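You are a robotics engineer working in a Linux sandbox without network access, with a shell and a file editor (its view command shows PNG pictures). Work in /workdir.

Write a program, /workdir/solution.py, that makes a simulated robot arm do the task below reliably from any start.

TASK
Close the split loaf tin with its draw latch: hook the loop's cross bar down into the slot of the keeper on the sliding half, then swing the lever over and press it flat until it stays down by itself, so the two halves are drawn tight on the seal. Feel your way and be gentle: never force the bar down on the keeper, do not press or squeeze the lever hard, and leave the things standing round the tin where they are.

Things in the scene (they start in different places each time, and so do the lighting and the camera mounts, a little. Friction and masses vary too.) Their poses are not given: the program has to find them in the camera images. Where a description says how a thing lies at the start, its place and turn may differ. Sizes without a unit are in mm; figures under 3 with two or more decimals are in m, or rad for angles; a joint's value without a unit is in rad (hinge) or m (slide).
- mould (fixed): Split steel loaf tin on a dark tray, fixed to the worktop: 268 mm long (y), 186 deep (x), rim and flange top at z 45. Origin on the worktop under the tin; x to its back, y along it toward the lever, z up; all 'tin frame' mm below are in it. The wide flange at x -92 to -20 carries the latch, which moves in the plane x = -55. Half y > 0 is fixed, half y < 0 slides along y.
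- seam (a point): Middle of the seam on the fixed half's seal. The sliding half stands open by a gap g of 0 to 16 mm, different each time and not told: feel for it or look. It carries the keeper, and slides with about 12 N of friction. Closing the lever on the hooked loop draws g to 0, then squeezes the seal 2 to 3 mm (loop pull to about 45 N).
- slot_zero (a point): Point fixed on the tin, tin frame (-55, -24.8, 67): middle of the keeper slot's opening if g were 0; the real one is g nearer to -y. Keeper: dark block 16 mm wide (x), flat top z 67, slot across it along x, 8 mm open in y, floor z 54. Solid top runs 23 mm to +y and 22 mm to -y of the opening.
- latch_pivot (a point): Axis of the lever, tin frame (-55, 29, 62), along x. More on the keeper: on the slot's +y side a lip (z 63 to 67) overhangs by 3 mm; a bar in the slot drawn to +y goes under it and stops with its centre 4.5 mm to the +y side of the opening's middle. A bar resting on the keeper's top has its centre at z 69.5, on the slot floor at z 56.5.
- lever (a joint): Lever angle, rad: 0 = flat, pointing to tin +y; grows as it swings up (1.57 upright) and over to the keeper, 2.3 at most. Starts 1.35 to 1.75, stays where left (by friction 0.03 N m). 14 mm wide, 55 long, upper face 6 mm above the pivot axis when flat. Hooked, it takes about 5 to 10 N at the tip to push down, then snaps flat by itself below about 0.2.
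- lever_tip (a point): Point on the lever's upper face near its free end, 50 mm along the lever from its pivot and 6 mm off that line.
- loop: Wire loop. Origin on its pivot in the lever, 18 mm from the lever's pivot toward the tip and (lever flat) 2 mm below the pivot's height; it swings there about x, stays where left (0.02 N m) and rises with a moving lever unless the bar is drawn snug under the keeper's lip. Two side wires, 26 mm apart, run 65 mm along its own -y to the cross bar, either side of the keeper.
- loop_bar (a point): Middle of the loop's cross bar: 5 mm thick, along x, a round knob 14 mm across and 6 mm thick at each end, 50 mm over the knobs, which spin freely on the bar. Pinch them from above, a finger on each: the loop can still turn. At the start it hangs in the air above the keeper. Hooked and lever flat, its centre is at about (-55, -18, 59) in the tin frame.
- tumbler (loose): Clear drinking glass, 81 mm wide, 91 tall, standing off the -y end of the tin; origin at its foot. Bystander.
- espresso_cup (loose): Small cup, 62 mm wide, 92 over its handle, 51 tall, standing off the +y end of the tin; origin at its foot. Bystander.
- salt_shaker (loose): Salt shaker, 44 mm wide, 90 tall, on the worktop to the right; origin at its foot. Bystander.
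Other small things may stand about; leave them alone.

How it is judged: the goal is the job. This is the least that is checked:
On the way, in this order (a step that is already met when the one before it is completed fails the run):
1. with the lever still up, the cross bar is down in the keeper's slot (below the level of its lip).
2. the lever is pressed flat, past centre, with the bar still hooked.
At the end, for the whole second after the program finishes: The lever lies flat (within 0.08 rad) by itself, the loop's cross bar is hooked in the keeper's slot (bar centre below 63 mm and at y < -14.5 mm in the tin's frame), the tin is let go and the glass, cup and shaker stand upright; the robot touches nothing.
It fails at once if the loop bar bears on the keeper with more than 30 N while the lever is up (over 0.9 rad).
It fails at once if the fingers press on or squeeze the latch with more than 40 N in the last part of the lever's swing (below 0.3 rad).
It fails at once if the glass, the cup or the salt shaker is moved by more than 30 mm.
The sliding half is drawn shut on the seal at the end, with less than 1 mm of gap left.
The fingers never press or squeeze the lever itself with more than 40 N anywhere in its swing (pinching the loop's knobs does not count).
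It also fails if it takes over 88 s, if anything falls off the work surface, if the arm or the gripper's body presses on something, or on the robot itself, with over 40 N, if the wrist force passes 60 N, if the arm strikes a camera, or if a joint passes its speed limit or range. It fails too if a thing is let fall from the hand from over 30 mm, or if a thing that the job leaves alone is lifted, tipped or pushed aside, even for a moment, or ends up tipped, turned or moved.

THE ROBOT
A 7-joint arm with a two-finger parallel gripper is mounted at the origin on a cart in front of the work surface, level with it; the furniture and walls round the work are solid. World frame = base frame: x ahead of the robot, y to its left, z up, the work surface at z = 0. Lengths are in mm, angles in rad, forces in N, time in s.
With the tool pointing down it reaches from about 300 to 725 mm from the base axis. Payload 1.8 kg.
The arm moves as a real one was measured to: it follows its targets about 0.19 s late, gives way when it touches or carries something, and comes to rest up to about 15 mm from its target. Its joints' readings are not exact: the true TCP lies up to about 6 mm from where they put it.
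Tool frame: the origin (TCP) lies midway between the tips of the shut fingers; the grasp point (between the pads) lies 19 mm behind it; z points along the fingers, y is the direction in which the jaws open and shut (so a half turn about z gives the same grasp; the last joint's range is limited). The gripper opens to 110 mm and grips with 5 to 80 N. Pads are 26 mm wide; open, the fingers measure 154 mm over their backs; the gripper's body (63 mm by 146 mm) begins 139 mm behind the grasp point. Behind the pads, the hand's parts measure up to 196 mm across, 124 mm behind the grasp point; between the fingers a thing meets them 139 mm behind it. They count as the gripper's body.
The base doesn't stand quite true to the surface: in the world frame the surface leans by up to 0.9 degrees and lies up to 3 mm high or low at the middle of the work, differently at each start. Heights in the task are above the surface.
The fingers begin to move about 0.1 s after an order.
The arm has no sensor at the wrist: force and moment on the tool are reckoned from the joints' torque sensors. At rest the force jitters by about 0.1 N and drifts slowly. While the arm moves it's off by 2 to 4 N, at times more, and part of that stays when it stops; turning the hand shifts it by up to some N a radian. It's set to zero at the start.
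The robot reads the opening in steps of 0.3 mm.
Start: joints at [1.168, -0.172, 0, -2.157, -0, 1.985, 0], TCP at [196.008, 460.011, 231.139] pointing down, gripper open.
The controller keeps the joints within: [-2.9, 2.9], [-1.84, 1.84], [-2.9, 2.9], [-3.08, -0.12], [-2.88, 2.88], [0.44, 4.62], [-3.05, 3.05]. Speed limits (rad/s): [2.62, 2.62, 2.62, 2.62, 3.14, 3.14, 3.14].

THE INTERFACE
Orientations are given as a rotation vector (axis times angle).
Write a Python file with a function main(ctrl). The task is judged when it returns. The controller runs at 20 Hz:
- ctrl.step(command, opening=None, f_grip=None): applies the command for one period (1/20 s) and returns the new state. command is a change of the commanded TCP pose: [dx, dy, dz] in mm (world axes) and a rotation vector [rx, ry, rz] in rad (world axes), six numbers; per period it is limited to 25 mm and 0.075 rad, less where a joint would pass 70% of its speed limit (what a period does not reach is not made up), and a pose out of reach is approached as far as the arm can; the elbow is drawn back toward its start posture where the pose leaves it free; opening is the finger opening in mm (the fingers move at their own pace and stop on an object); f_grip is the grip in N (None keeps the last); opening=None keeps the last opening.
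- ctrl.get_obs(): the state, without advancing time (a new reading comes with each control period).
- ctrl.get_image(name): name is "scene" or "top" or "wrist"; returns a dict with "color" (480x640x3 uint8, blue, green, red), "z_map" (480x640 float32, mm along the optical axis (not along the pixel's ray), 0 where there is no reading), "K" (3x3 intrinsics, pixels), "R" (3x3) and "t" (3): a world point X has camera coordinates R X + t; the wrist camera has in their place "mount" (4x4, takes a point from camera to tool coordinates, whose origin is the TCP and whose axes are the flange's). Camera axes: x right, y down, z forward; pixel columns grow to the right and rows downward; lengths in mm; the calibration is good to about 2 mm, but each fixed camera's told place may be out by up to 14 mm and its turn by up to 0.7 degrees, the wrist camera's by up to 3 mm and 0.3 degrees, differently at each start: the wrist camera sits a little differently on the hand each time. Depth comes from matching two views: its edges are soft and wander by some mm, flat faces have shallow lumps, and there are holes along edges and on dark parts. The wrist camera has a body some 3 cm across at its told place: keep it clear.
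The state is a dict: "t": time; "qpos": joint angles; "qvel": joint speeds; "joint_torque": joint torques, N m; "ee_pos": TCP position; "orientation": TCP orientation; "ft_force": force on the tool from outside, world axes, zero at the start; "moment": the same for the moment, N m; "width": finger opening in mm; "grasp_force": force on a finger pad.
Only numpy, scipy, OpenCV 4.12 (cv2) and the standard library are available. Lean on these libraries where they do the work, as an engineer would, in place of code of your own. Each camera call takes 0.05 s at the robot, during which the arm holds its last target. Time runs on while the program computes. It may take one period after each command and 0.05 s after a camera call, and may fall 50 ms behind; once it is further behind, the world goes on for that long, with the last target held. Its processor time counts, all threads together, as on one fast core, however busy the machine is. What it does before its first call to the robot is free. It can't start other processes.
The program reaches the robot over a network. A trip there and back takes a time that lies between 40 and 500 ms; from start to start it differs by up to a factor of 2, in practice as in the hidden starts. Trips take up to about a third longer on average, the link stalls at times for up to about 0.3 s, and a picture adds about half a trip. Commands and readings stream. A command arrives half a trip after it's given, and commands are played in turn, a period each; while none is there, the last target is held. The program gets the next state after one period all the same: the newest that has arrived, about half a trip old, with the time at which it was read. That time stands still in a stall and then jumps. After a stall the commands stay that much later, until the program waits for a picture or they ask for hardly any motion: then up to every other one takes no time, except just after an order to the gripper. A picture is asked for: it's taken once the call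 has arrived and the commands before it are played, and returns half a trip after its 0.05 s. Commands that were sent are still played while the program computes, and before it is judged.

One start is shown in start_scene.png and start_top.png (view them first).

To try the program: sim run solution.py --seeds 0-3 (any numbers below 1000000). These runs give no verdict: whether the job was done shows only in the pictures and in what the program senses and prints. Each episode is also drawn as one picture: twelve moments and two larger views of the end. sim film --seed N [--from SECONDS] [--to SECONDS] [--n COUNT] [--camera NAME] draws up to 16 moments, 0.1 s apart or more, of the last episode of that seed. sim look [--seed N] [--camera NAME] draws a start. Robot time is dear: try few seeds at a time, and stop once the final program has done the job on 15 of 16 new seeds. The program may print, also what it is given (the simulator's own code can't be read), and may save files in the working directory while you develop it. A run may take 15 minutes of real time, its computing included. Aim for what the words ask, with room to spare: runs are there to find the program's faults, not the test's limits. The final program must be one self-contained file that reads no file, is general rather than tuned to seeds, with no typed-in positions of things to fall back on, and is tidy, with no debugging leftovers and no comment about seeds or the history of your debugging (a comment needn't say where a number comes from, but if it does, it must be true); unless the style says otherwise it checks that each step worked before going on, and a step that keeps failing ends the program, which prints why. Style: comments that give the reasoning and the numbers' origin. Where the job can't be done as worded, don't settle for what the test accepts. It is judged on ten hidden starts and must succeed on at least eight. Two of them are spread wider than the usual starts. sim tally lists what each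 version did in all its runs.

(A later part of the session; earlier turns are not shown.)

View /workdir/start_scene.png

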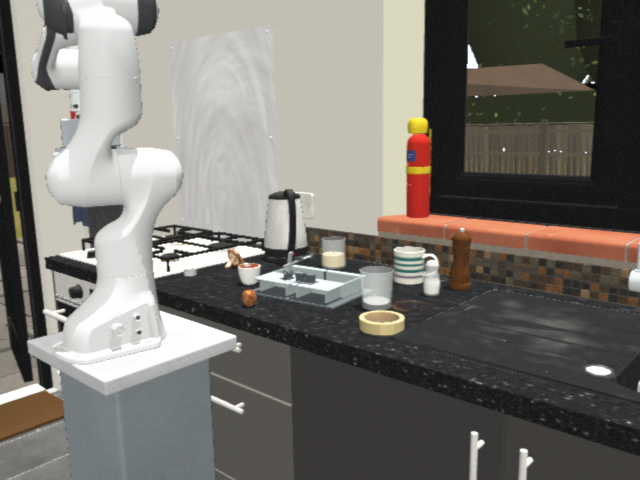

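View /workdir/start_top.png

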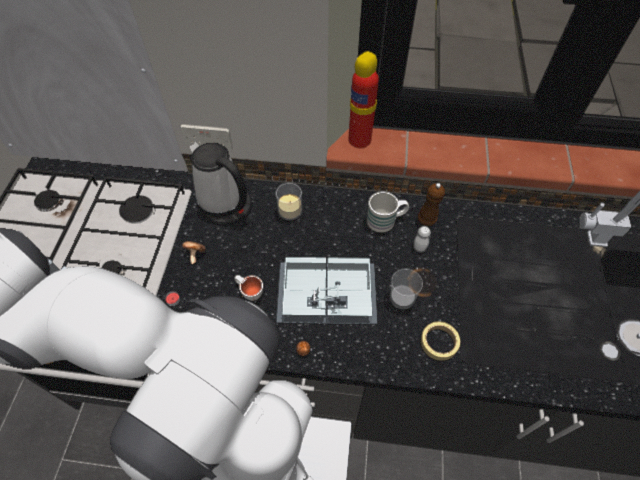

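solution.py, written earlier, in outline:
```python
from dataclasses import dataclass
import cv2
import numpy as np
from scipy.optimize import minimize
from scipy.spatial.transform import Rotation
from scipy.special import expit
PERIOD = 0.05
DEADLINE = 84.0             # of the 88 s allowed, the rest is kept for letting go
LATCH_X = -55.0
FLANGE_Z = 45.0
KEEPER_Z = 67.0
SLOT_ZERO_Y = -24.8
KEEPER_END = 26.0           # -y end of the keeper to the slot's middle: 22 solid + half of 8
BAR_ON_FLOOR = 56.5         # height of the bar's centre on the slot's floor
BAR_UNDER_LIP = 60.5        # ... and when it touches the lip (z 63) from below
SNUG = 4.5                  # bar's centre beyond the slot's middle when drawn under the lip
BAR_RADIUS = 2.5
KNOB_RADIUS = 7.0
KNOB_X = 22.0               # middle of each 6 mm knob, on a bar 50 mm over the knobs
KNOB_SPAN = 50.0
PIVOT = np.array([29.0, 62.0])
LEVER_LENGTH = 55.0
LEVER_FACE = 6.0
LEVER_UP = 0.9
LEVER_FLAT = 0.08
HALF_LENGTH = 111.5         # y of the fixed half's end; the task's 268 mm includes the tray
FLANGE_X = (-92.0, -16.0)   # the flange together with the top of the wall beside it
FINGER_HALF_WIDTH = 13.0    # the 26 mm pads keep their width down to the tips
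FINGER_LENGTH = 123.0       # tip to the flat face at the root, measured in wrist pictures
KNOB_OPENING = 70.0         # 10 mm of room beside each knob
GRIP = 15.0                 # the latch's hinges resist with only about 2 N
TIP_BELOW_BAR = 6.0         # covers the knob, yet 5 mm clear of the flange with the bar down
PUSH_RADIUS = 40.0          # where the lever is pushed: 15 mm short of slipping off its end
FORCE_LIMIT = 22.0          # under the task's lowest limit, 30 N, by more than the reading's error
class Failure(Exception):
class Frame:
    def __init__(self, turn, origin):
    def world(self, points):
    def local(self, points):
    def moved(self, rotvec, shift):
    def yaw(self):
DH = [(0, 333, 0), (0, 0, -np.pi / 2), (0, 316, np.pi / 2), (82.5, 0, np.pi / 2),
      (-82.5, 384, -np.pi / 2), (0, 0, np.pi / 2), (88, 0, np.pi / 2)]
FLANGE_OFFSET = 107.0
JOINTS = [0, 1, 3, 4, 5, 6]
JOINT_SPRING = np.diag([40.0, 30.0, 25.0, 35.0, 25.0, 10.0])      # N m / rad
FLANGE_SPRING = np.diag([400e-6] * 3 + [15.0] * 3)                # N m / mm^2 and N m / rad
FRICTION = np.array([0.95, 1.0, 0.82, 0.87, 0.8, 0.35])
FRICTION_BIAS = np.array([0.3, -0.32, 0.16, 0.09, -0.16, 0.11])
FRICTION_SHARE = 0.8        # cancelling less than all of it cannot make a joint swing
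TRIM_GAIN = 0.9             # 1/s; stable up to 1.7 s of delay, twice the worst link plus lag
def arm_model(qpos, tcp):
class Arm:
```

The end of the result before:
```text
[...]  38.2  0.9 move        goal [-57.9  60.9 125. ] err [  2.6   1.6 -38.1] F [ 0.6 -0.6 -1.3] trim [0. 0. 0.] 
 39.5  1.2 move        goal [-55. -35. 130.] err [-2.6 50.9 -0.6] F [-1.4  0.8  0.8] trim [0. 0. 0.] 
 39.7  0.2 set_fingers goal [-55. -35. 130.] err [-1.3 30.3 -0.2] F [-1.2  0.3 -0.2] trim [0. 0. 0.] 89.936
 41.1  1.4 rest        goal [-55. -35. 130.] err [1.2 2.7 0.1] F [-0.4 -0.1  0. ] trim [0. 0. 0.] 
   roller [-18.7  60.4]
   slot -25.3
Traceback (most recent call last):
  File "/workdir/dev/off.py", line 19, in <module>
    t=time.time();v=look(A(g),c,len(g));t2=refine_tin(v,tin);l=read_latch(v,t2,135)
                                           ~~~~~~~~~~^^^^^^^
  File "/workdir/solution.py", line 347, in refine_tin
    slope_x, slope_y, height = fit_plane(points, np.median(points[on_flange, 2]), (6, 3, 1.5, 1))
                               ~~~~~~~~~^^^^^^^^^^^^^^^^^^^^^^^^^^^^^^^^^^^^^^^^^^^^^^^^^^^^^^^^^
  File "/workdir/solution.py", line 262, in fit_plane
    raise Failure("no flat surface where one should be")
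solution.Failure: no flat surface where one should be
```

```bash
cd /workdir; cat > dev/sec.py <<'E'
import sys,pickle,numpy as np,cv2
exec(open('dev/v5.py').read().split('rows=[]')[0].split('tr=lambda')[1].split('\n',1)[1])
d=pickle.load(open(f'dev/L_{sys.argv[1]}.pkl','rb'));rows=[]
for im in d['ims'][1:5]:
    P=im['P'];ax=abs(P[:,0]+55);print(im['t'],im['cam'],im['at'])
    rows.append(np.hstack([plot(P[ax<4][:,1:],(-75,95),(40,90),7),plot(P[(ax>20.5)&(ax<23.5)][:,1:],(-55,0),(40,90),7)]))
cv2.imwrite('dev/a.png',np.vstack(rows))
E
python3 dev/sec.py 567_67
cat > dev/tr.py <<'E'
import sys,pickle,numpy as np
sys.path.insert(0,'.');import solution as S
np.set_printoptions(linewidth=200,suppress=True,precision=1)
L=pickle.load(open(f'dev/L_{sys.argv[1]}.pkl','rb'))['log'];a,b=map(float,sys.argv[2:4]);L=L[(L[:,0]>a)&(L[:,0]<b)]
for l in L[::int(sys.argv[4])]:print('%.2f'%l[0],'goal',l[1:4],'at',l[4:7],'F',l[7:10]-L[0,7:10],'push',l[10:13],'th %.2f'%S.lever_at_fingers(l[4:7]),'w %.1f g %.1f'%(l[16],l[17]))
E
python3 dev/tr.py 567_67 28 38.5 4
```

View /workdir/dev/a.png

View /workdir/pics/film_11_1.png

```text
9.5417 [ -49.38064221 -130.39611198  380.28013002] [-55.91524588 -47.82308133 159.75110409]
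16.6083 [ -46.78858124 -121.96273362  290.25004427] [-55.22127679 -38.1985401   70.23525558]
25.7833 [ -47.03251963 -118.80528256  349.6113113 ] [-53.70043818 -34.87381317 129.59970929]
42.1333 [ -48.66650788 -120.43204742  350.29249856] [-55.00568381 -37.12623119 130.03352929]
28.02 goal [-55.  -13.3 102. ] at [-55.3 -11.5 102.8] F [0. 0. 0.] push [0. 0. 0.] th 1.97 w 0.6 g 0.0
28.20 goal [-55.  -12.5 102. ] at [-55.4 -11.7 101.6] F [ 0.8  0.1 -0. ] push [ 0.  0. -0.] th 1.98 w 0.6 g 0.0
28.43 goal [-55.   -9.1 102. ] at [-55.7 -13.8 101.6] F [ 0.2 -1.3 -0.3] push [ 0.  0. -0.] th 2.02 w 0.6 g 0.0
28.63 goal [-55.   -5.6 102. ] at [-55.8 -14.4 101.6] F [ 0.3 -1.  -0.3] push [ 0.  0. -0.] th 2.03 w 0.6 g 0.0
28.82 goal [-55.  -2. 102.] at [-55.5 -13.1 101.6] F [ 0.2 -1.4 -0.5] push [ 0.  0. -0.] th 2.00 w 0.6 g 0.0
29.03 goal [-55.    1.7 102. ] at [-54.5  -8.  101.7] F [ 1.   0.1 -0.5] push [ 0.  0. -0.] th 1.90 w 0.6 g 0.0
29.23 goal [-55.    5.5 102. ] at [-53.9  -3.8 101.8] F [ 1.2  0.4 -0.8] push [ 0.  0. -0.] th 1.83 w 0.6 g 0.0
29.38 goal [-55.    9.3 102. ] at [-54.   -1.1 101.8] F [-0.2 -0.5 -0.2] push [ 0.  0. -0.] th 1.77 w 0.6 g 0.4
29.56 goal [-55.   12.3 102.3] at [-54.    0.5 102.3] F [ 0.5 -0.8  0.4] push [ 0.  0. -0.] th 1.74 w 0.6 g 0.5
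29.82 goal [-55.   15.1 102.4] at [-53.9   4.4 103. ] F [-0.9 -1.8 -0.1] push [ 0.  0. -0.] th 1.67 w 0.6 g 0.6
30.02 goal [-55.   17.9 102.4] at [-53.9   7.4 103.4] F [-0.9 -3.2 -0.3] push [ 0.  0. -0.] th 1.62 w 0.6 g 1.3
30.22 goal [-55.   20.2 102.2] at [-54.    7.5 103.4] F [-0.5 -3.4 -0.4] push [ 0.   0.2 -0. ] th 1.62 w 0.6 g 1.6
30.39 goal [-55.   20.4 102.2] at [-53.9   7.7 103.4] F [-0.5 -3.6 -0.3] push [ 0.   0.8 -0. ] th 1.61 w 0.6 g 2.0
30.57 goal [-55.   20.7 102.2] at [-53.9   8.2 103.5] F [-0.2 -4.5  0. ] push [ 0.   1.4 -0. ] th 1.60 w 0.6 g 2.5
30.80 goal [-55.   21.3 102.1] at [-53.7   9.2 103.5] F [-1.  -4.4  1.6] push [ 0.   1.9 -0. ] th 1.59 w 0.6 g 2.6
31.00 goal [-55.  22. 102.] at [-53.6  10.3 103.5] F [-1.  -4.9  1.9] push [ 0.   2.5 -0. ] th 1.56 w 0.6 g 2.6
31.21 goal [-55.   23.6 101.7] at [-53.4  12.1 103.4] F [-1.4 -4.5  1.7] push [ 0.   3.1 -0.1] th 1.52 w 0.6 g 2.5
31.43 goal [-55.   25.8 101.2] at [-53.2  14.4 103.3] F [-1.6 -5.5  2.2] push [ 0.   3.4 -0.3] th 1.46 w 0.6 g 2.4
31.60 goal [-55.   27.7 100.7] at [-53.1  16.5 103.2] F [-2.5 -5.2  2.3] push [ 0.   4.  -0.6] th 1.41 w 0.6 g 2.4
31.82 goal [-55.  30. 100.] at [-53.   19.2 103. ] F [-3.  -4.9  2.8] push [ 0.   4.3 -0.9] th 1.35 w 0.6 g 2.7
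32.02 goal [-55.   32.2  99.1] at [-53.   21.1 102.8] F [-2.3 -4.9  3.2] push [ 0.   4.5 -1.2] th 1.30 w 0.6 g 3.0
32.22 goal [-55.   33.8  98.3] at [-53.   23.9 102.5] F [-2.7 -5.1  3.4] push [ 0.   5.  -1.6] th 1.23 w 0.6 g 2.9
32.40 goal [-55.   36.3  97. ] at [-52.9  27.3 101.8] F [-2.3 -4.2  4.3] push [ 0.   4.3 -1.8] th 1.15 w 0.6 g 2.8
32.62 goal [-55.   38.7  95.5] at [-52.9  32.4 100.5] F [-2.5 -3.9  4. ] push [ 0.   3.5 -2. ] th 1.02 w 0.6 g 2.5
32.83 goal [-55.   41.   93.8] at [-52.9  35.9  99.1] F [-1.8 -2.9  3.6] push [ 0.   2.8 -2. ] th 0.94 w 0.6 g 2.3
33.02 goal [-55.   43.1  92. ] at [-52.9  37.9  98.2] F [-1.9 -3.4  4.3] push [ 0.   2.2 -1.8] th 0.88 w 0.6 g 2.2
33.21 goal [-55.   45.2  90. ] at [-52.9  39.5  97.3] F [-2.1 -3.   4.3] push [ 0.   1.7 -1.5] th 0.84 w 0.6 g 2.1
33.42 goal [-55.   47.1  87.9] at [-53.   41.2  96.3] F [-1.7 -3.   3.4] push [ 0.   1.2 -1.1] th 0.80 w 0.6 g 2.0
33.58 goal [-55.   48.8  85.7] at [-52.9  42.6  95.4] F [-2.5 -2.4  3.6] push [ 0.   0.7 -0.8] th 0.76 w 0.6 g 1.9
33.80 goal [-55.   50.1  83.7] at [-52.9  44.4  94. ] F [-1.8 -2.1  3.3] push [ 0.   0.7 -0.8] th 0.71 w 0.6 g 1.8
34.02 goal [-55.   51.2  81.9] at [-52.8  45.9  92.7] F [-1.5 -2.6  3.7] push [ 0.   1.  -1.3] th 0.66 w 0.6 g 2.2
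34.21 goal [-55.   51.4  81.6] at [-52.9  46.   92.6] F [-1.3 -2.8  4.3] push [ 0.   1.4 -1.8] th 0.65 w 0.6 g 2.3
34.41 goal [-55.   51.7  80.9] at [-52.9  46.7  91.9] F [-2.  -3.3  5.7] push [ 0.   1.7 -2.3] th 0.63 w 0.6 g 2.9
34.58 goal [-55.   52.1  80.2] at [-52.9  47.2  91.4] F [-1.8 -4.   6.8] push [ 0.   2.  -2.8] th 0.62 w 0.6 g 3.4
34.83 goal [-55.   52.3  79.9] at [-52.9  47.6  91. ] F [-1.7 -4.4  7.1] push [ 0.   2.3 -3.3] th 0.60 w 0.6 g 3.7
35.01 goal [-55.   52.6  79.2] at [-52.8  48.1  90.5] F [-2.1 -4.8  8.5] push [ 0.   2.6 -3.9] th 0.59 w 0.6 g 4.2
35.23 goal [-55.   52.8  78.7] at [-52.8  48.4  90.1] F [-2.  -4.5  9.3] push [ 0.   2.9 -4.4] th 0.57 w 0.6 g 4.5
35.41 goal [-55.   53.   78.2] at [-52.9  48.8  89.7] F [-2.  -5.   9.4] push [ 0.   3.1 -4.9] th 0.56 w 0.6 g 4.7
35.62 goal [-55.   53.3  77.7] at [-53.1  49.3  89.2] F [-1.4 -5.2  9.6] push [ 0.   3.4 -5.5] th 0.55 w 0.6 g 4.9
35.83 goal [-55.   53.5  77.2] at [-53.1  49.7  88.7] F [-1.4 -4.7 10.5] push [ 0.   3.6 -6.1] th 0.53 w 0.6 g 5.2
36.00 goal [-55.   53.8  76.4] at [-53.   50.2  88.1] F [-2.2 -4.9 11.3] push [ 0.   3.8 -6.7] th 0.51 w 0.6 g 5.4
36.21 goal [-55.   54.1  75.5] at [-52.8  51.   87.1] F [-2.8 -4.7 12. ] push [ 0.   3.9 -7.3] th 0.48 w 0.6 g 5.8
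36.42 goal [-55.   54.6  74.2] at [-52.8  51.8  86. ] F [-2.8 -4.8 12.8] push [ 0.   3.9 -7.9] th 0.45 w 0.6 g 6.1
36.62 goal [-55.   54.9  73.2] at [-52.8  52.5  85. ] F [-2.4 -4.9 12.2] push [ 0.   4.  -8.6] th 0.42 w 0.6 g 6.3
36.82 goal [-55.   55.3  71.7] at [-52.9  53.5  83.6] F [-1.5 -5.  12.2] push [ 0.   3.8 -9.3] th 0.38 w 0.6 g 6.3
36.99 goal [-55.   55.6  70.1] at [-53.   54.5  82. ] F [-1.1 -5.1 12.5] push [  0.    3.7 -10. ] th 0.34 w 0.6 g 6.1
37.18 goal [-55.   56.1  67.5] at [-53.4  56.8  77.6] F [ 1.  -2.6  6.5] push [  0.    2.8 -10. ] th 0.23 w 0.6 g 3.2
37.42 goal [-57.9  60.9  69.2] at [-57.3  60.5  68.5] F [-1.1 -1.   8.1] push [0. 0. 0.] th 0.01 w 0.6 g 4.1
37.63 goal [-57.9  60.9  81. ] at [-57.2  60.4  68.3] F [-0.6 -0.  10.7] push [0. 0. 0.] th 0.01 w 0.6 g 5.8
37.76 goal [-57.9  60.9  98.5] at [-57.   60.2  68.5] F [-1.9  1.7  9.2] push [0. 0. 0.] th 0.01 w 0.6 g 5.5
37.98 goal [-57.9  60.9 115.1] at [-55.8  61.4  71.4] F [-0.1  0.7 -1.4] push [0. 0. 0.] th 0.07 w 0.6 g 0.0
38.20 goal [-57.9  60.9 124.5] at [-54.5  62.4  82.5] F [ 0.1 -0.5 -1.3] push [0. 0. 0.] th 0.30 w 0.6 g 0.0
38.42 goal [-57.8  59.  125.1] at [-56.   62.4 104.9] F [-0.  -2.3 -0.9] push [0. 0. 0.] th 0.65 w 0.6 g 0.0
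```

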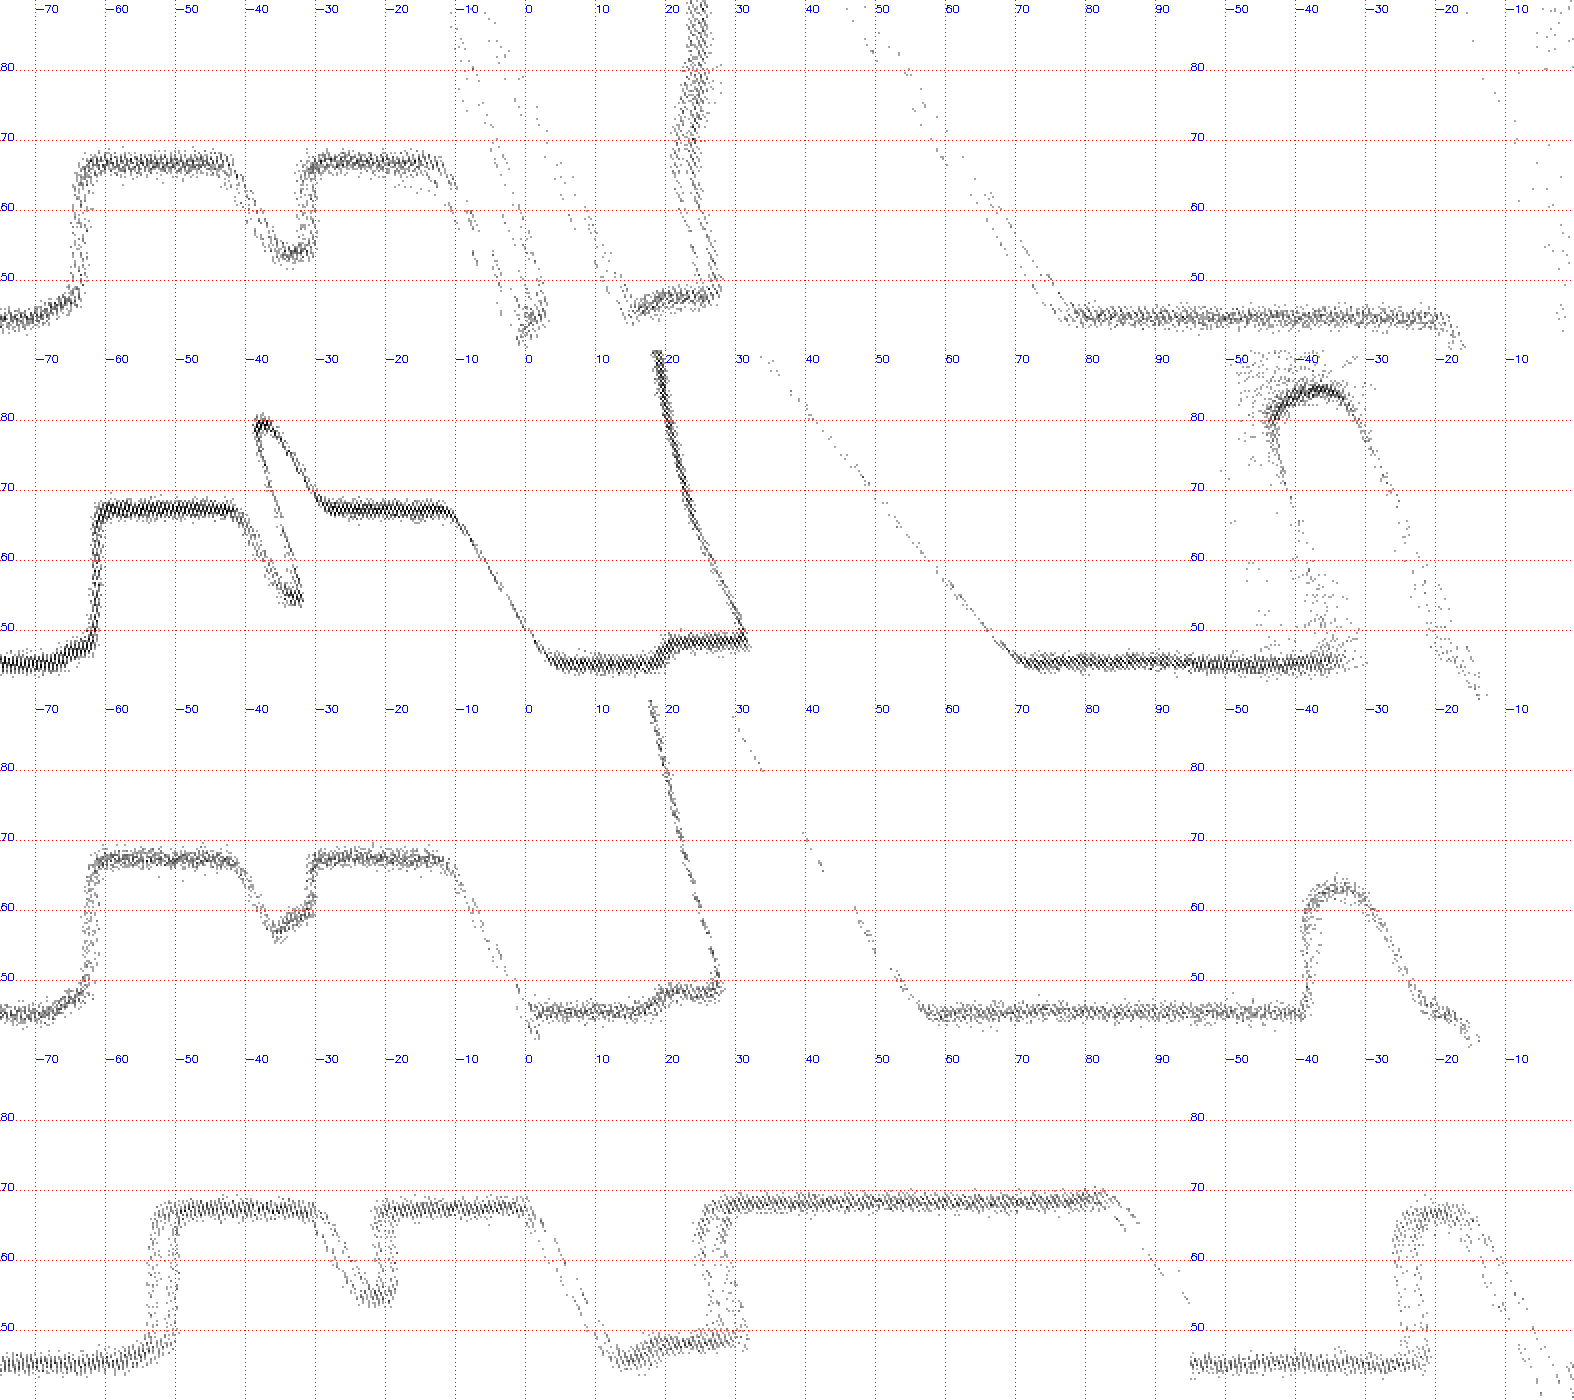

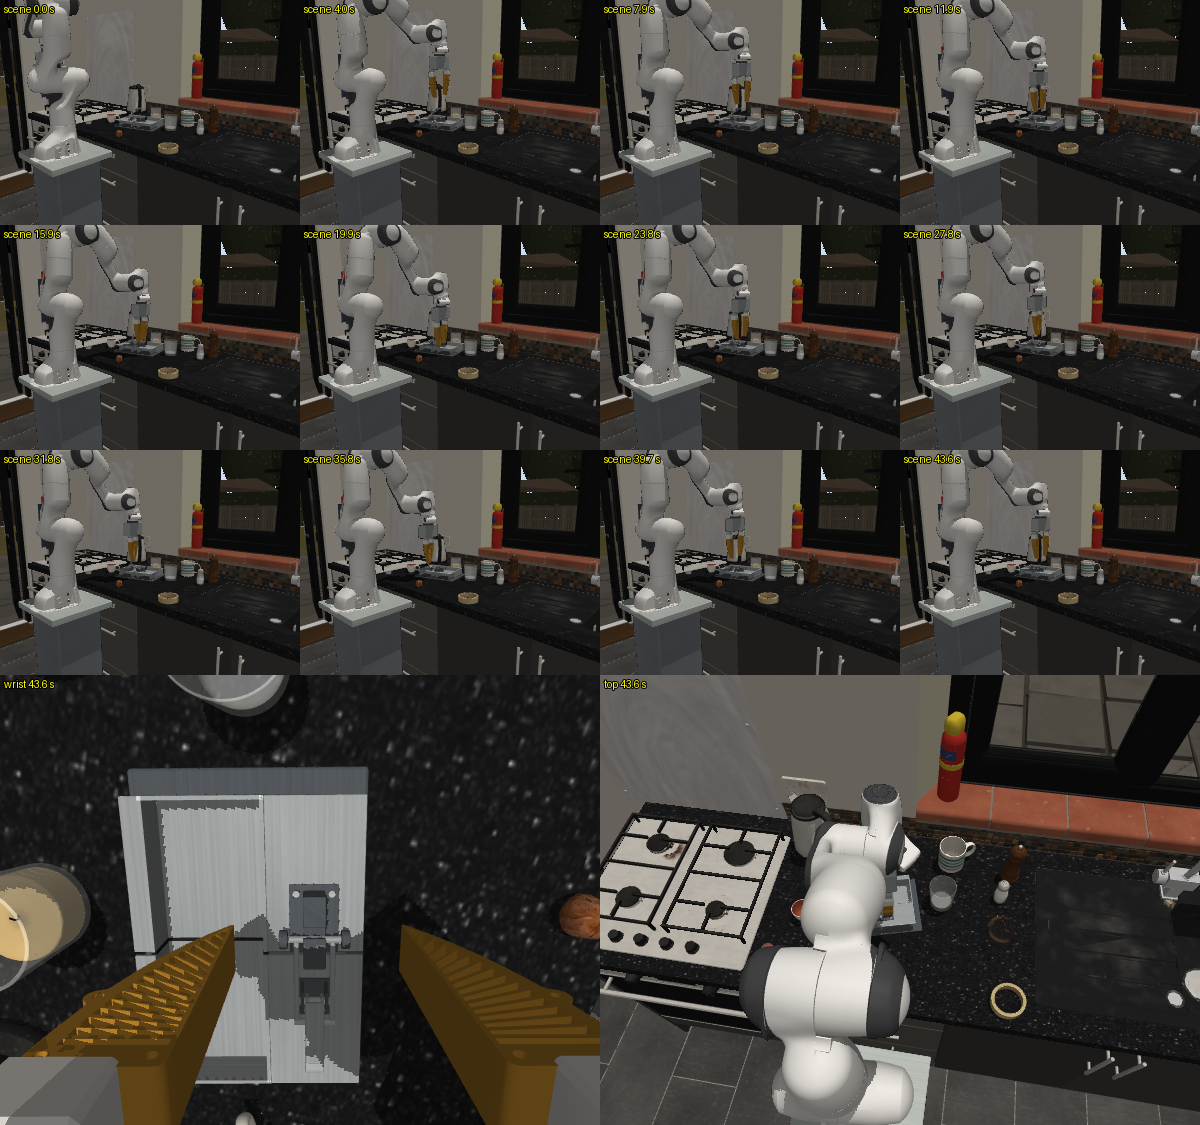

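```bash
cd /workdir; python3 - <<'E'
import pickle,numpy as np
np.set_printoptions(linewidth=200,suppress=True,precision=1)
for tag,a,b in(('539_-134',4.6,9.4),('567_67',39.4,42.5)):
    L=pickle.load(open(f'dev/L_{tag}.pkl','rb'))['log'];L=L[(L[:,0]>a)&(L[:,0]<b)]
    for l in L[::2]:print('%.2f'%l[0],l[4:7]-l[1:4],(l[18:25]-L[-1,18:25])*1e3,'%.3f'%l[20])
E
```

```text
4.63 [0.6 2.2 4.6] [ 183.5   -3.5 -156.    42.   -19.6  -41.5   60.3] -0.228
4.72 [-0.4  2.9 -1.4] [ 177.2    3.9 -148.6   34.7  -18.1  -31.4   60.3] -0.221
4.83 [-0.7  2.3 -3.1] [ 168.7    6.6 -141.5   33.4  -16.9  -29.3   60.3] -0.214
4.92 [-0.5  0.5 -2.9] [ 160.4    6.6 -136.9   33.3  -16.4  -28.6   60.3] -0.209
5.03 [-0.4 -1.7 -2.8] [ 150.5    6.6 -131.3   33.4  -15.9  -28.2   60.3] -0.203
5.14 [-0.3 -2.7 -2.5] [ 141.9    6.1 -124.7   33.4  -15.5  -28.2   60.3] -0.197
5.23 [-0.1 -2.8 -1.9] [ 135.8    5.  -118.9   33.4  -15.1  -28.2   60.4] -0.191
5.33 [ 0.2 -1.9 -1.2] [ 130.5    3.6 -112.    33.4  -14.3  -28.2   60.3] -0.184
5.43 [ 0.3  0.1 -0.6] [ 126.5    2.7 -104.4   33.4  -13.2  -28.2   60.3] -0.177
5.53 [ 0.4  1.9 -0.4] [123.1   2.3 -97.7  33.4 -12.3 -28.2  60.3] -0.170
5.63 [ 0.4  3.1 -0.3] [118.4   2.3 -90.8  33.4 -11.4 -28.2  60.3] -0.163
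5.72 [ 0.4  3.1 -0.3] [113.6   2.3 -86.   33.3 -10.9 -28.2  60.4] -0.158
5.81 [ 0.4  1.9 -0.2] [108.3   2.3 -83.1  33.4 -10.6 -28.2  60. ] -0.155
5.92 [ 0.4 -0.7 -0.2] [ 99.8   2.3 -79.6  33.3 -10.6 -28.2  59. ] -0.152
6.03 [ 0.4 -2.3 -0.2] [ 93.1   2.3 -76.   33.4 -10.5 -28.2  58.6] -0.148
6.13 [ 0.5 -2.8 -0.2] [ 87.2   2.3 -71.3  33.4 -10.  -28.2  57.7] -0.143
6.23 [ 0.5 -2.5 -0.1] [ 82.9   2.3 -66.6  33.4  -8.8 -28.2  55.8] -0.139
6.33 [ 0.5 -0.9 -0.1] [ 79.7   2.3 -60.7  33.4  -7.6 -28.2  55. ] -0.133
6.43 [ 0.5  1.2 -0. ] [ 77.4   2.3 -54.5  33.3  -6.6 -28.2  55. ] -0.127
6.53 [ 0.5  2.7 -0. ] [ 74.9   2.3 -49.2  33.3  -5.9 -28.2  55. ] -0.121
6.61 [0.5 3.2 0. ] [ 72.5   2.3 -45.8  33.4  -5.5 -28.2  55. ] -0.118
6.73 [0.5 2.4 0.1] [ 67.2   2.3 -42.2  33.4  -5.2 -28.2  55. ] -0.114
6.83 [0.5 0.4 0.1] [ 62.    2.3 -40.8  33.4  -5.3 -28.2  55. ] -0.113
6.93 [ 0.5 -1.7  0.1] [ 55.8   2.3 -38.6  33.4  -5.2 -28.2  55. ] -0.111
7.62 [2.8 1.7 4.1] [ 45.    2.3 -26.1  33.4  -3.7 -28.2  53.1] -0.098
7.71 [ 6.4  5.2 10.3] [ 44.8   2.3 -26.1  33.4  -3.7 -28.2  53. ] -0.098
7.82 [ 6.6  5.5 11. ] [ 43.8   2.3 -26.1  32.5  -3.7 -28.2  48.5] -0.098
7.91 [4.4 3.8 9. ] [ 40.3   2.3 -26.1  27.9  -3.7 -27.9  36.1] -0.098
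8.02 [2.  0.3 4.4] [ 33.1   2.3 -26.1  15.6  -3.8 -17.1  16.6] -0.098
8.12 [ 0.4 -2.3  0.6] [ 27.3   2.3 -26.    5.3  -3.7  -6.6   5.9] -0.098
8.22 [-0.3 -3.5 -1.1] [ 23.5   2.3 -24.5   0.7  -3.7  -1.9   1.2] -0.097
8.32 [-0.2 -3.4 -1.2] [ 21.    2.3 -21.7   0.   -3.7  -0.7   0. ] -0.094
8.40 [ 0.1 -2.5 -1.2] [ 20.    2.3 -18.7   0.   -3.8  -0.2   0. ] -0.091
8.53 [ 0.3  0.  -1.1] [ 19.8   2.3 -13.4   0.   -3.7   0.    0. ] -0.086
8.60 [ 0.4  1.5 -1. ] [ 19.7   2.1 -10.5   0.   -3.1  -0.    0. ] -0.083
8.71 [ 0.6  2.8 -0.7] [18.6  1.4 -7.3  0.1 -1.9  0.  -0. ] -0.080
8.82 [ 0.7  2.8 -0.3] [16.1  0.7 -5.1  0.  -1.   0.   0. ] -0.077
8.89 [ 0.7  1.7 -0.1] [13.3  0.3 -4.5  0.  -0.7  0.   0. ] -0.077
9.00 [ 0.6 -0.6  0. ] [ 8.4  0.  -4.2  0.  -0.7  0.   0. ] -0.076
9.12 [ 0.6 -2.3  0.1] [ 3.7 -0.  -3.   0.  -0.5 -0.   0. ] -0.075
9.21 [ 0.5 -2.6  0.1] [ 1.2  0.  -1.3  0.  -0.2  0.   0. ] -0.074
39.41 [-2.8 55.5 -1. ] [ 73.7 -40.1  27.4 -53.8   1.   16.7 113. ] -0.036
39.52 [-2.6 50.9 -0.6] [ 67.2 -37.8  21.5 -49.4   0.6  14.9  98.7] -0.042
39.62 [-2.  42.8 -0.3] [ 59.  -33.   14.5 -42.9   0.2  13.2  82.7] -0.049
39.73 [-1.3 30.3 -0.2] [ 45.7 -25.4   4.4 -33.   -0.   10.9  59.8] -0.059
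39.83 [-0.4 18.4 -0. ] [ 32.4 -18.   -4.4 -23.7  -0.   10.5  38.5] -0.068
39.85 [-0.2 15.6  0. ] [ 29.2 -16.3  -6.2 -21.5  -0.   10.5  33.6] -0.070
40.03 [1.1 0.8 0.2] [ 10.4  -5.5 -14.1  -8.5  -0.   10.5   7.3] -0.078
40.12 [ 1.6 -2.   0.1] [  5.6  -2.5 -14.3  -5.1  -0.   10.5   2.1] -0.078
40.23 [ 2.  -2.9 -0.1] [  4.3  -0.5 -14.3  -3.   -0.   10.2   0.3] -0.078
40.33 [ 1.3 -2.7 -0.2] [  4.3  -0.  -14.3  -1.9   0.    6.9   0.1] -0.078
40.42 [ 0.7 -2.5 -0.1] [  4.3  -0.  -14.3  -1.1   0.    3.7   0. ] -0.078
40.52 [ 0.3 -2.4 -0. ] [  4.4   0.  -14.2  -0.4   0.    1.6  -0. ] -0.078
40.62 [ 0.1 -2.3  0. ] [  4.   -0.  -13.8  -0.1  -0.    0.7   0. ] -0.077
40.70 [ 0.2 -1.8  0.1] [  3.3  -0.  -12.    0.   -0.    0.3   0. ] -0.076
40.77 [ 0.4 -0.6  0.1] [ 2.9 -0.  -9.5  0.   0.   0.1  0. ] -0.073
40.90 [0.9 1.5 0.1] [ 2.6 -0.  -5.  -0.  -0.   0.   0. ] -0.069
41.02 [1.2 2.6 0.1] [ 1.4 -0.  -1.6  0.  -0.   0.  -0. ] -0.065
41.11 [1.2 2.7 0.1] [0. 0. 0. 0. 0. 0. 0.] -0.064
```

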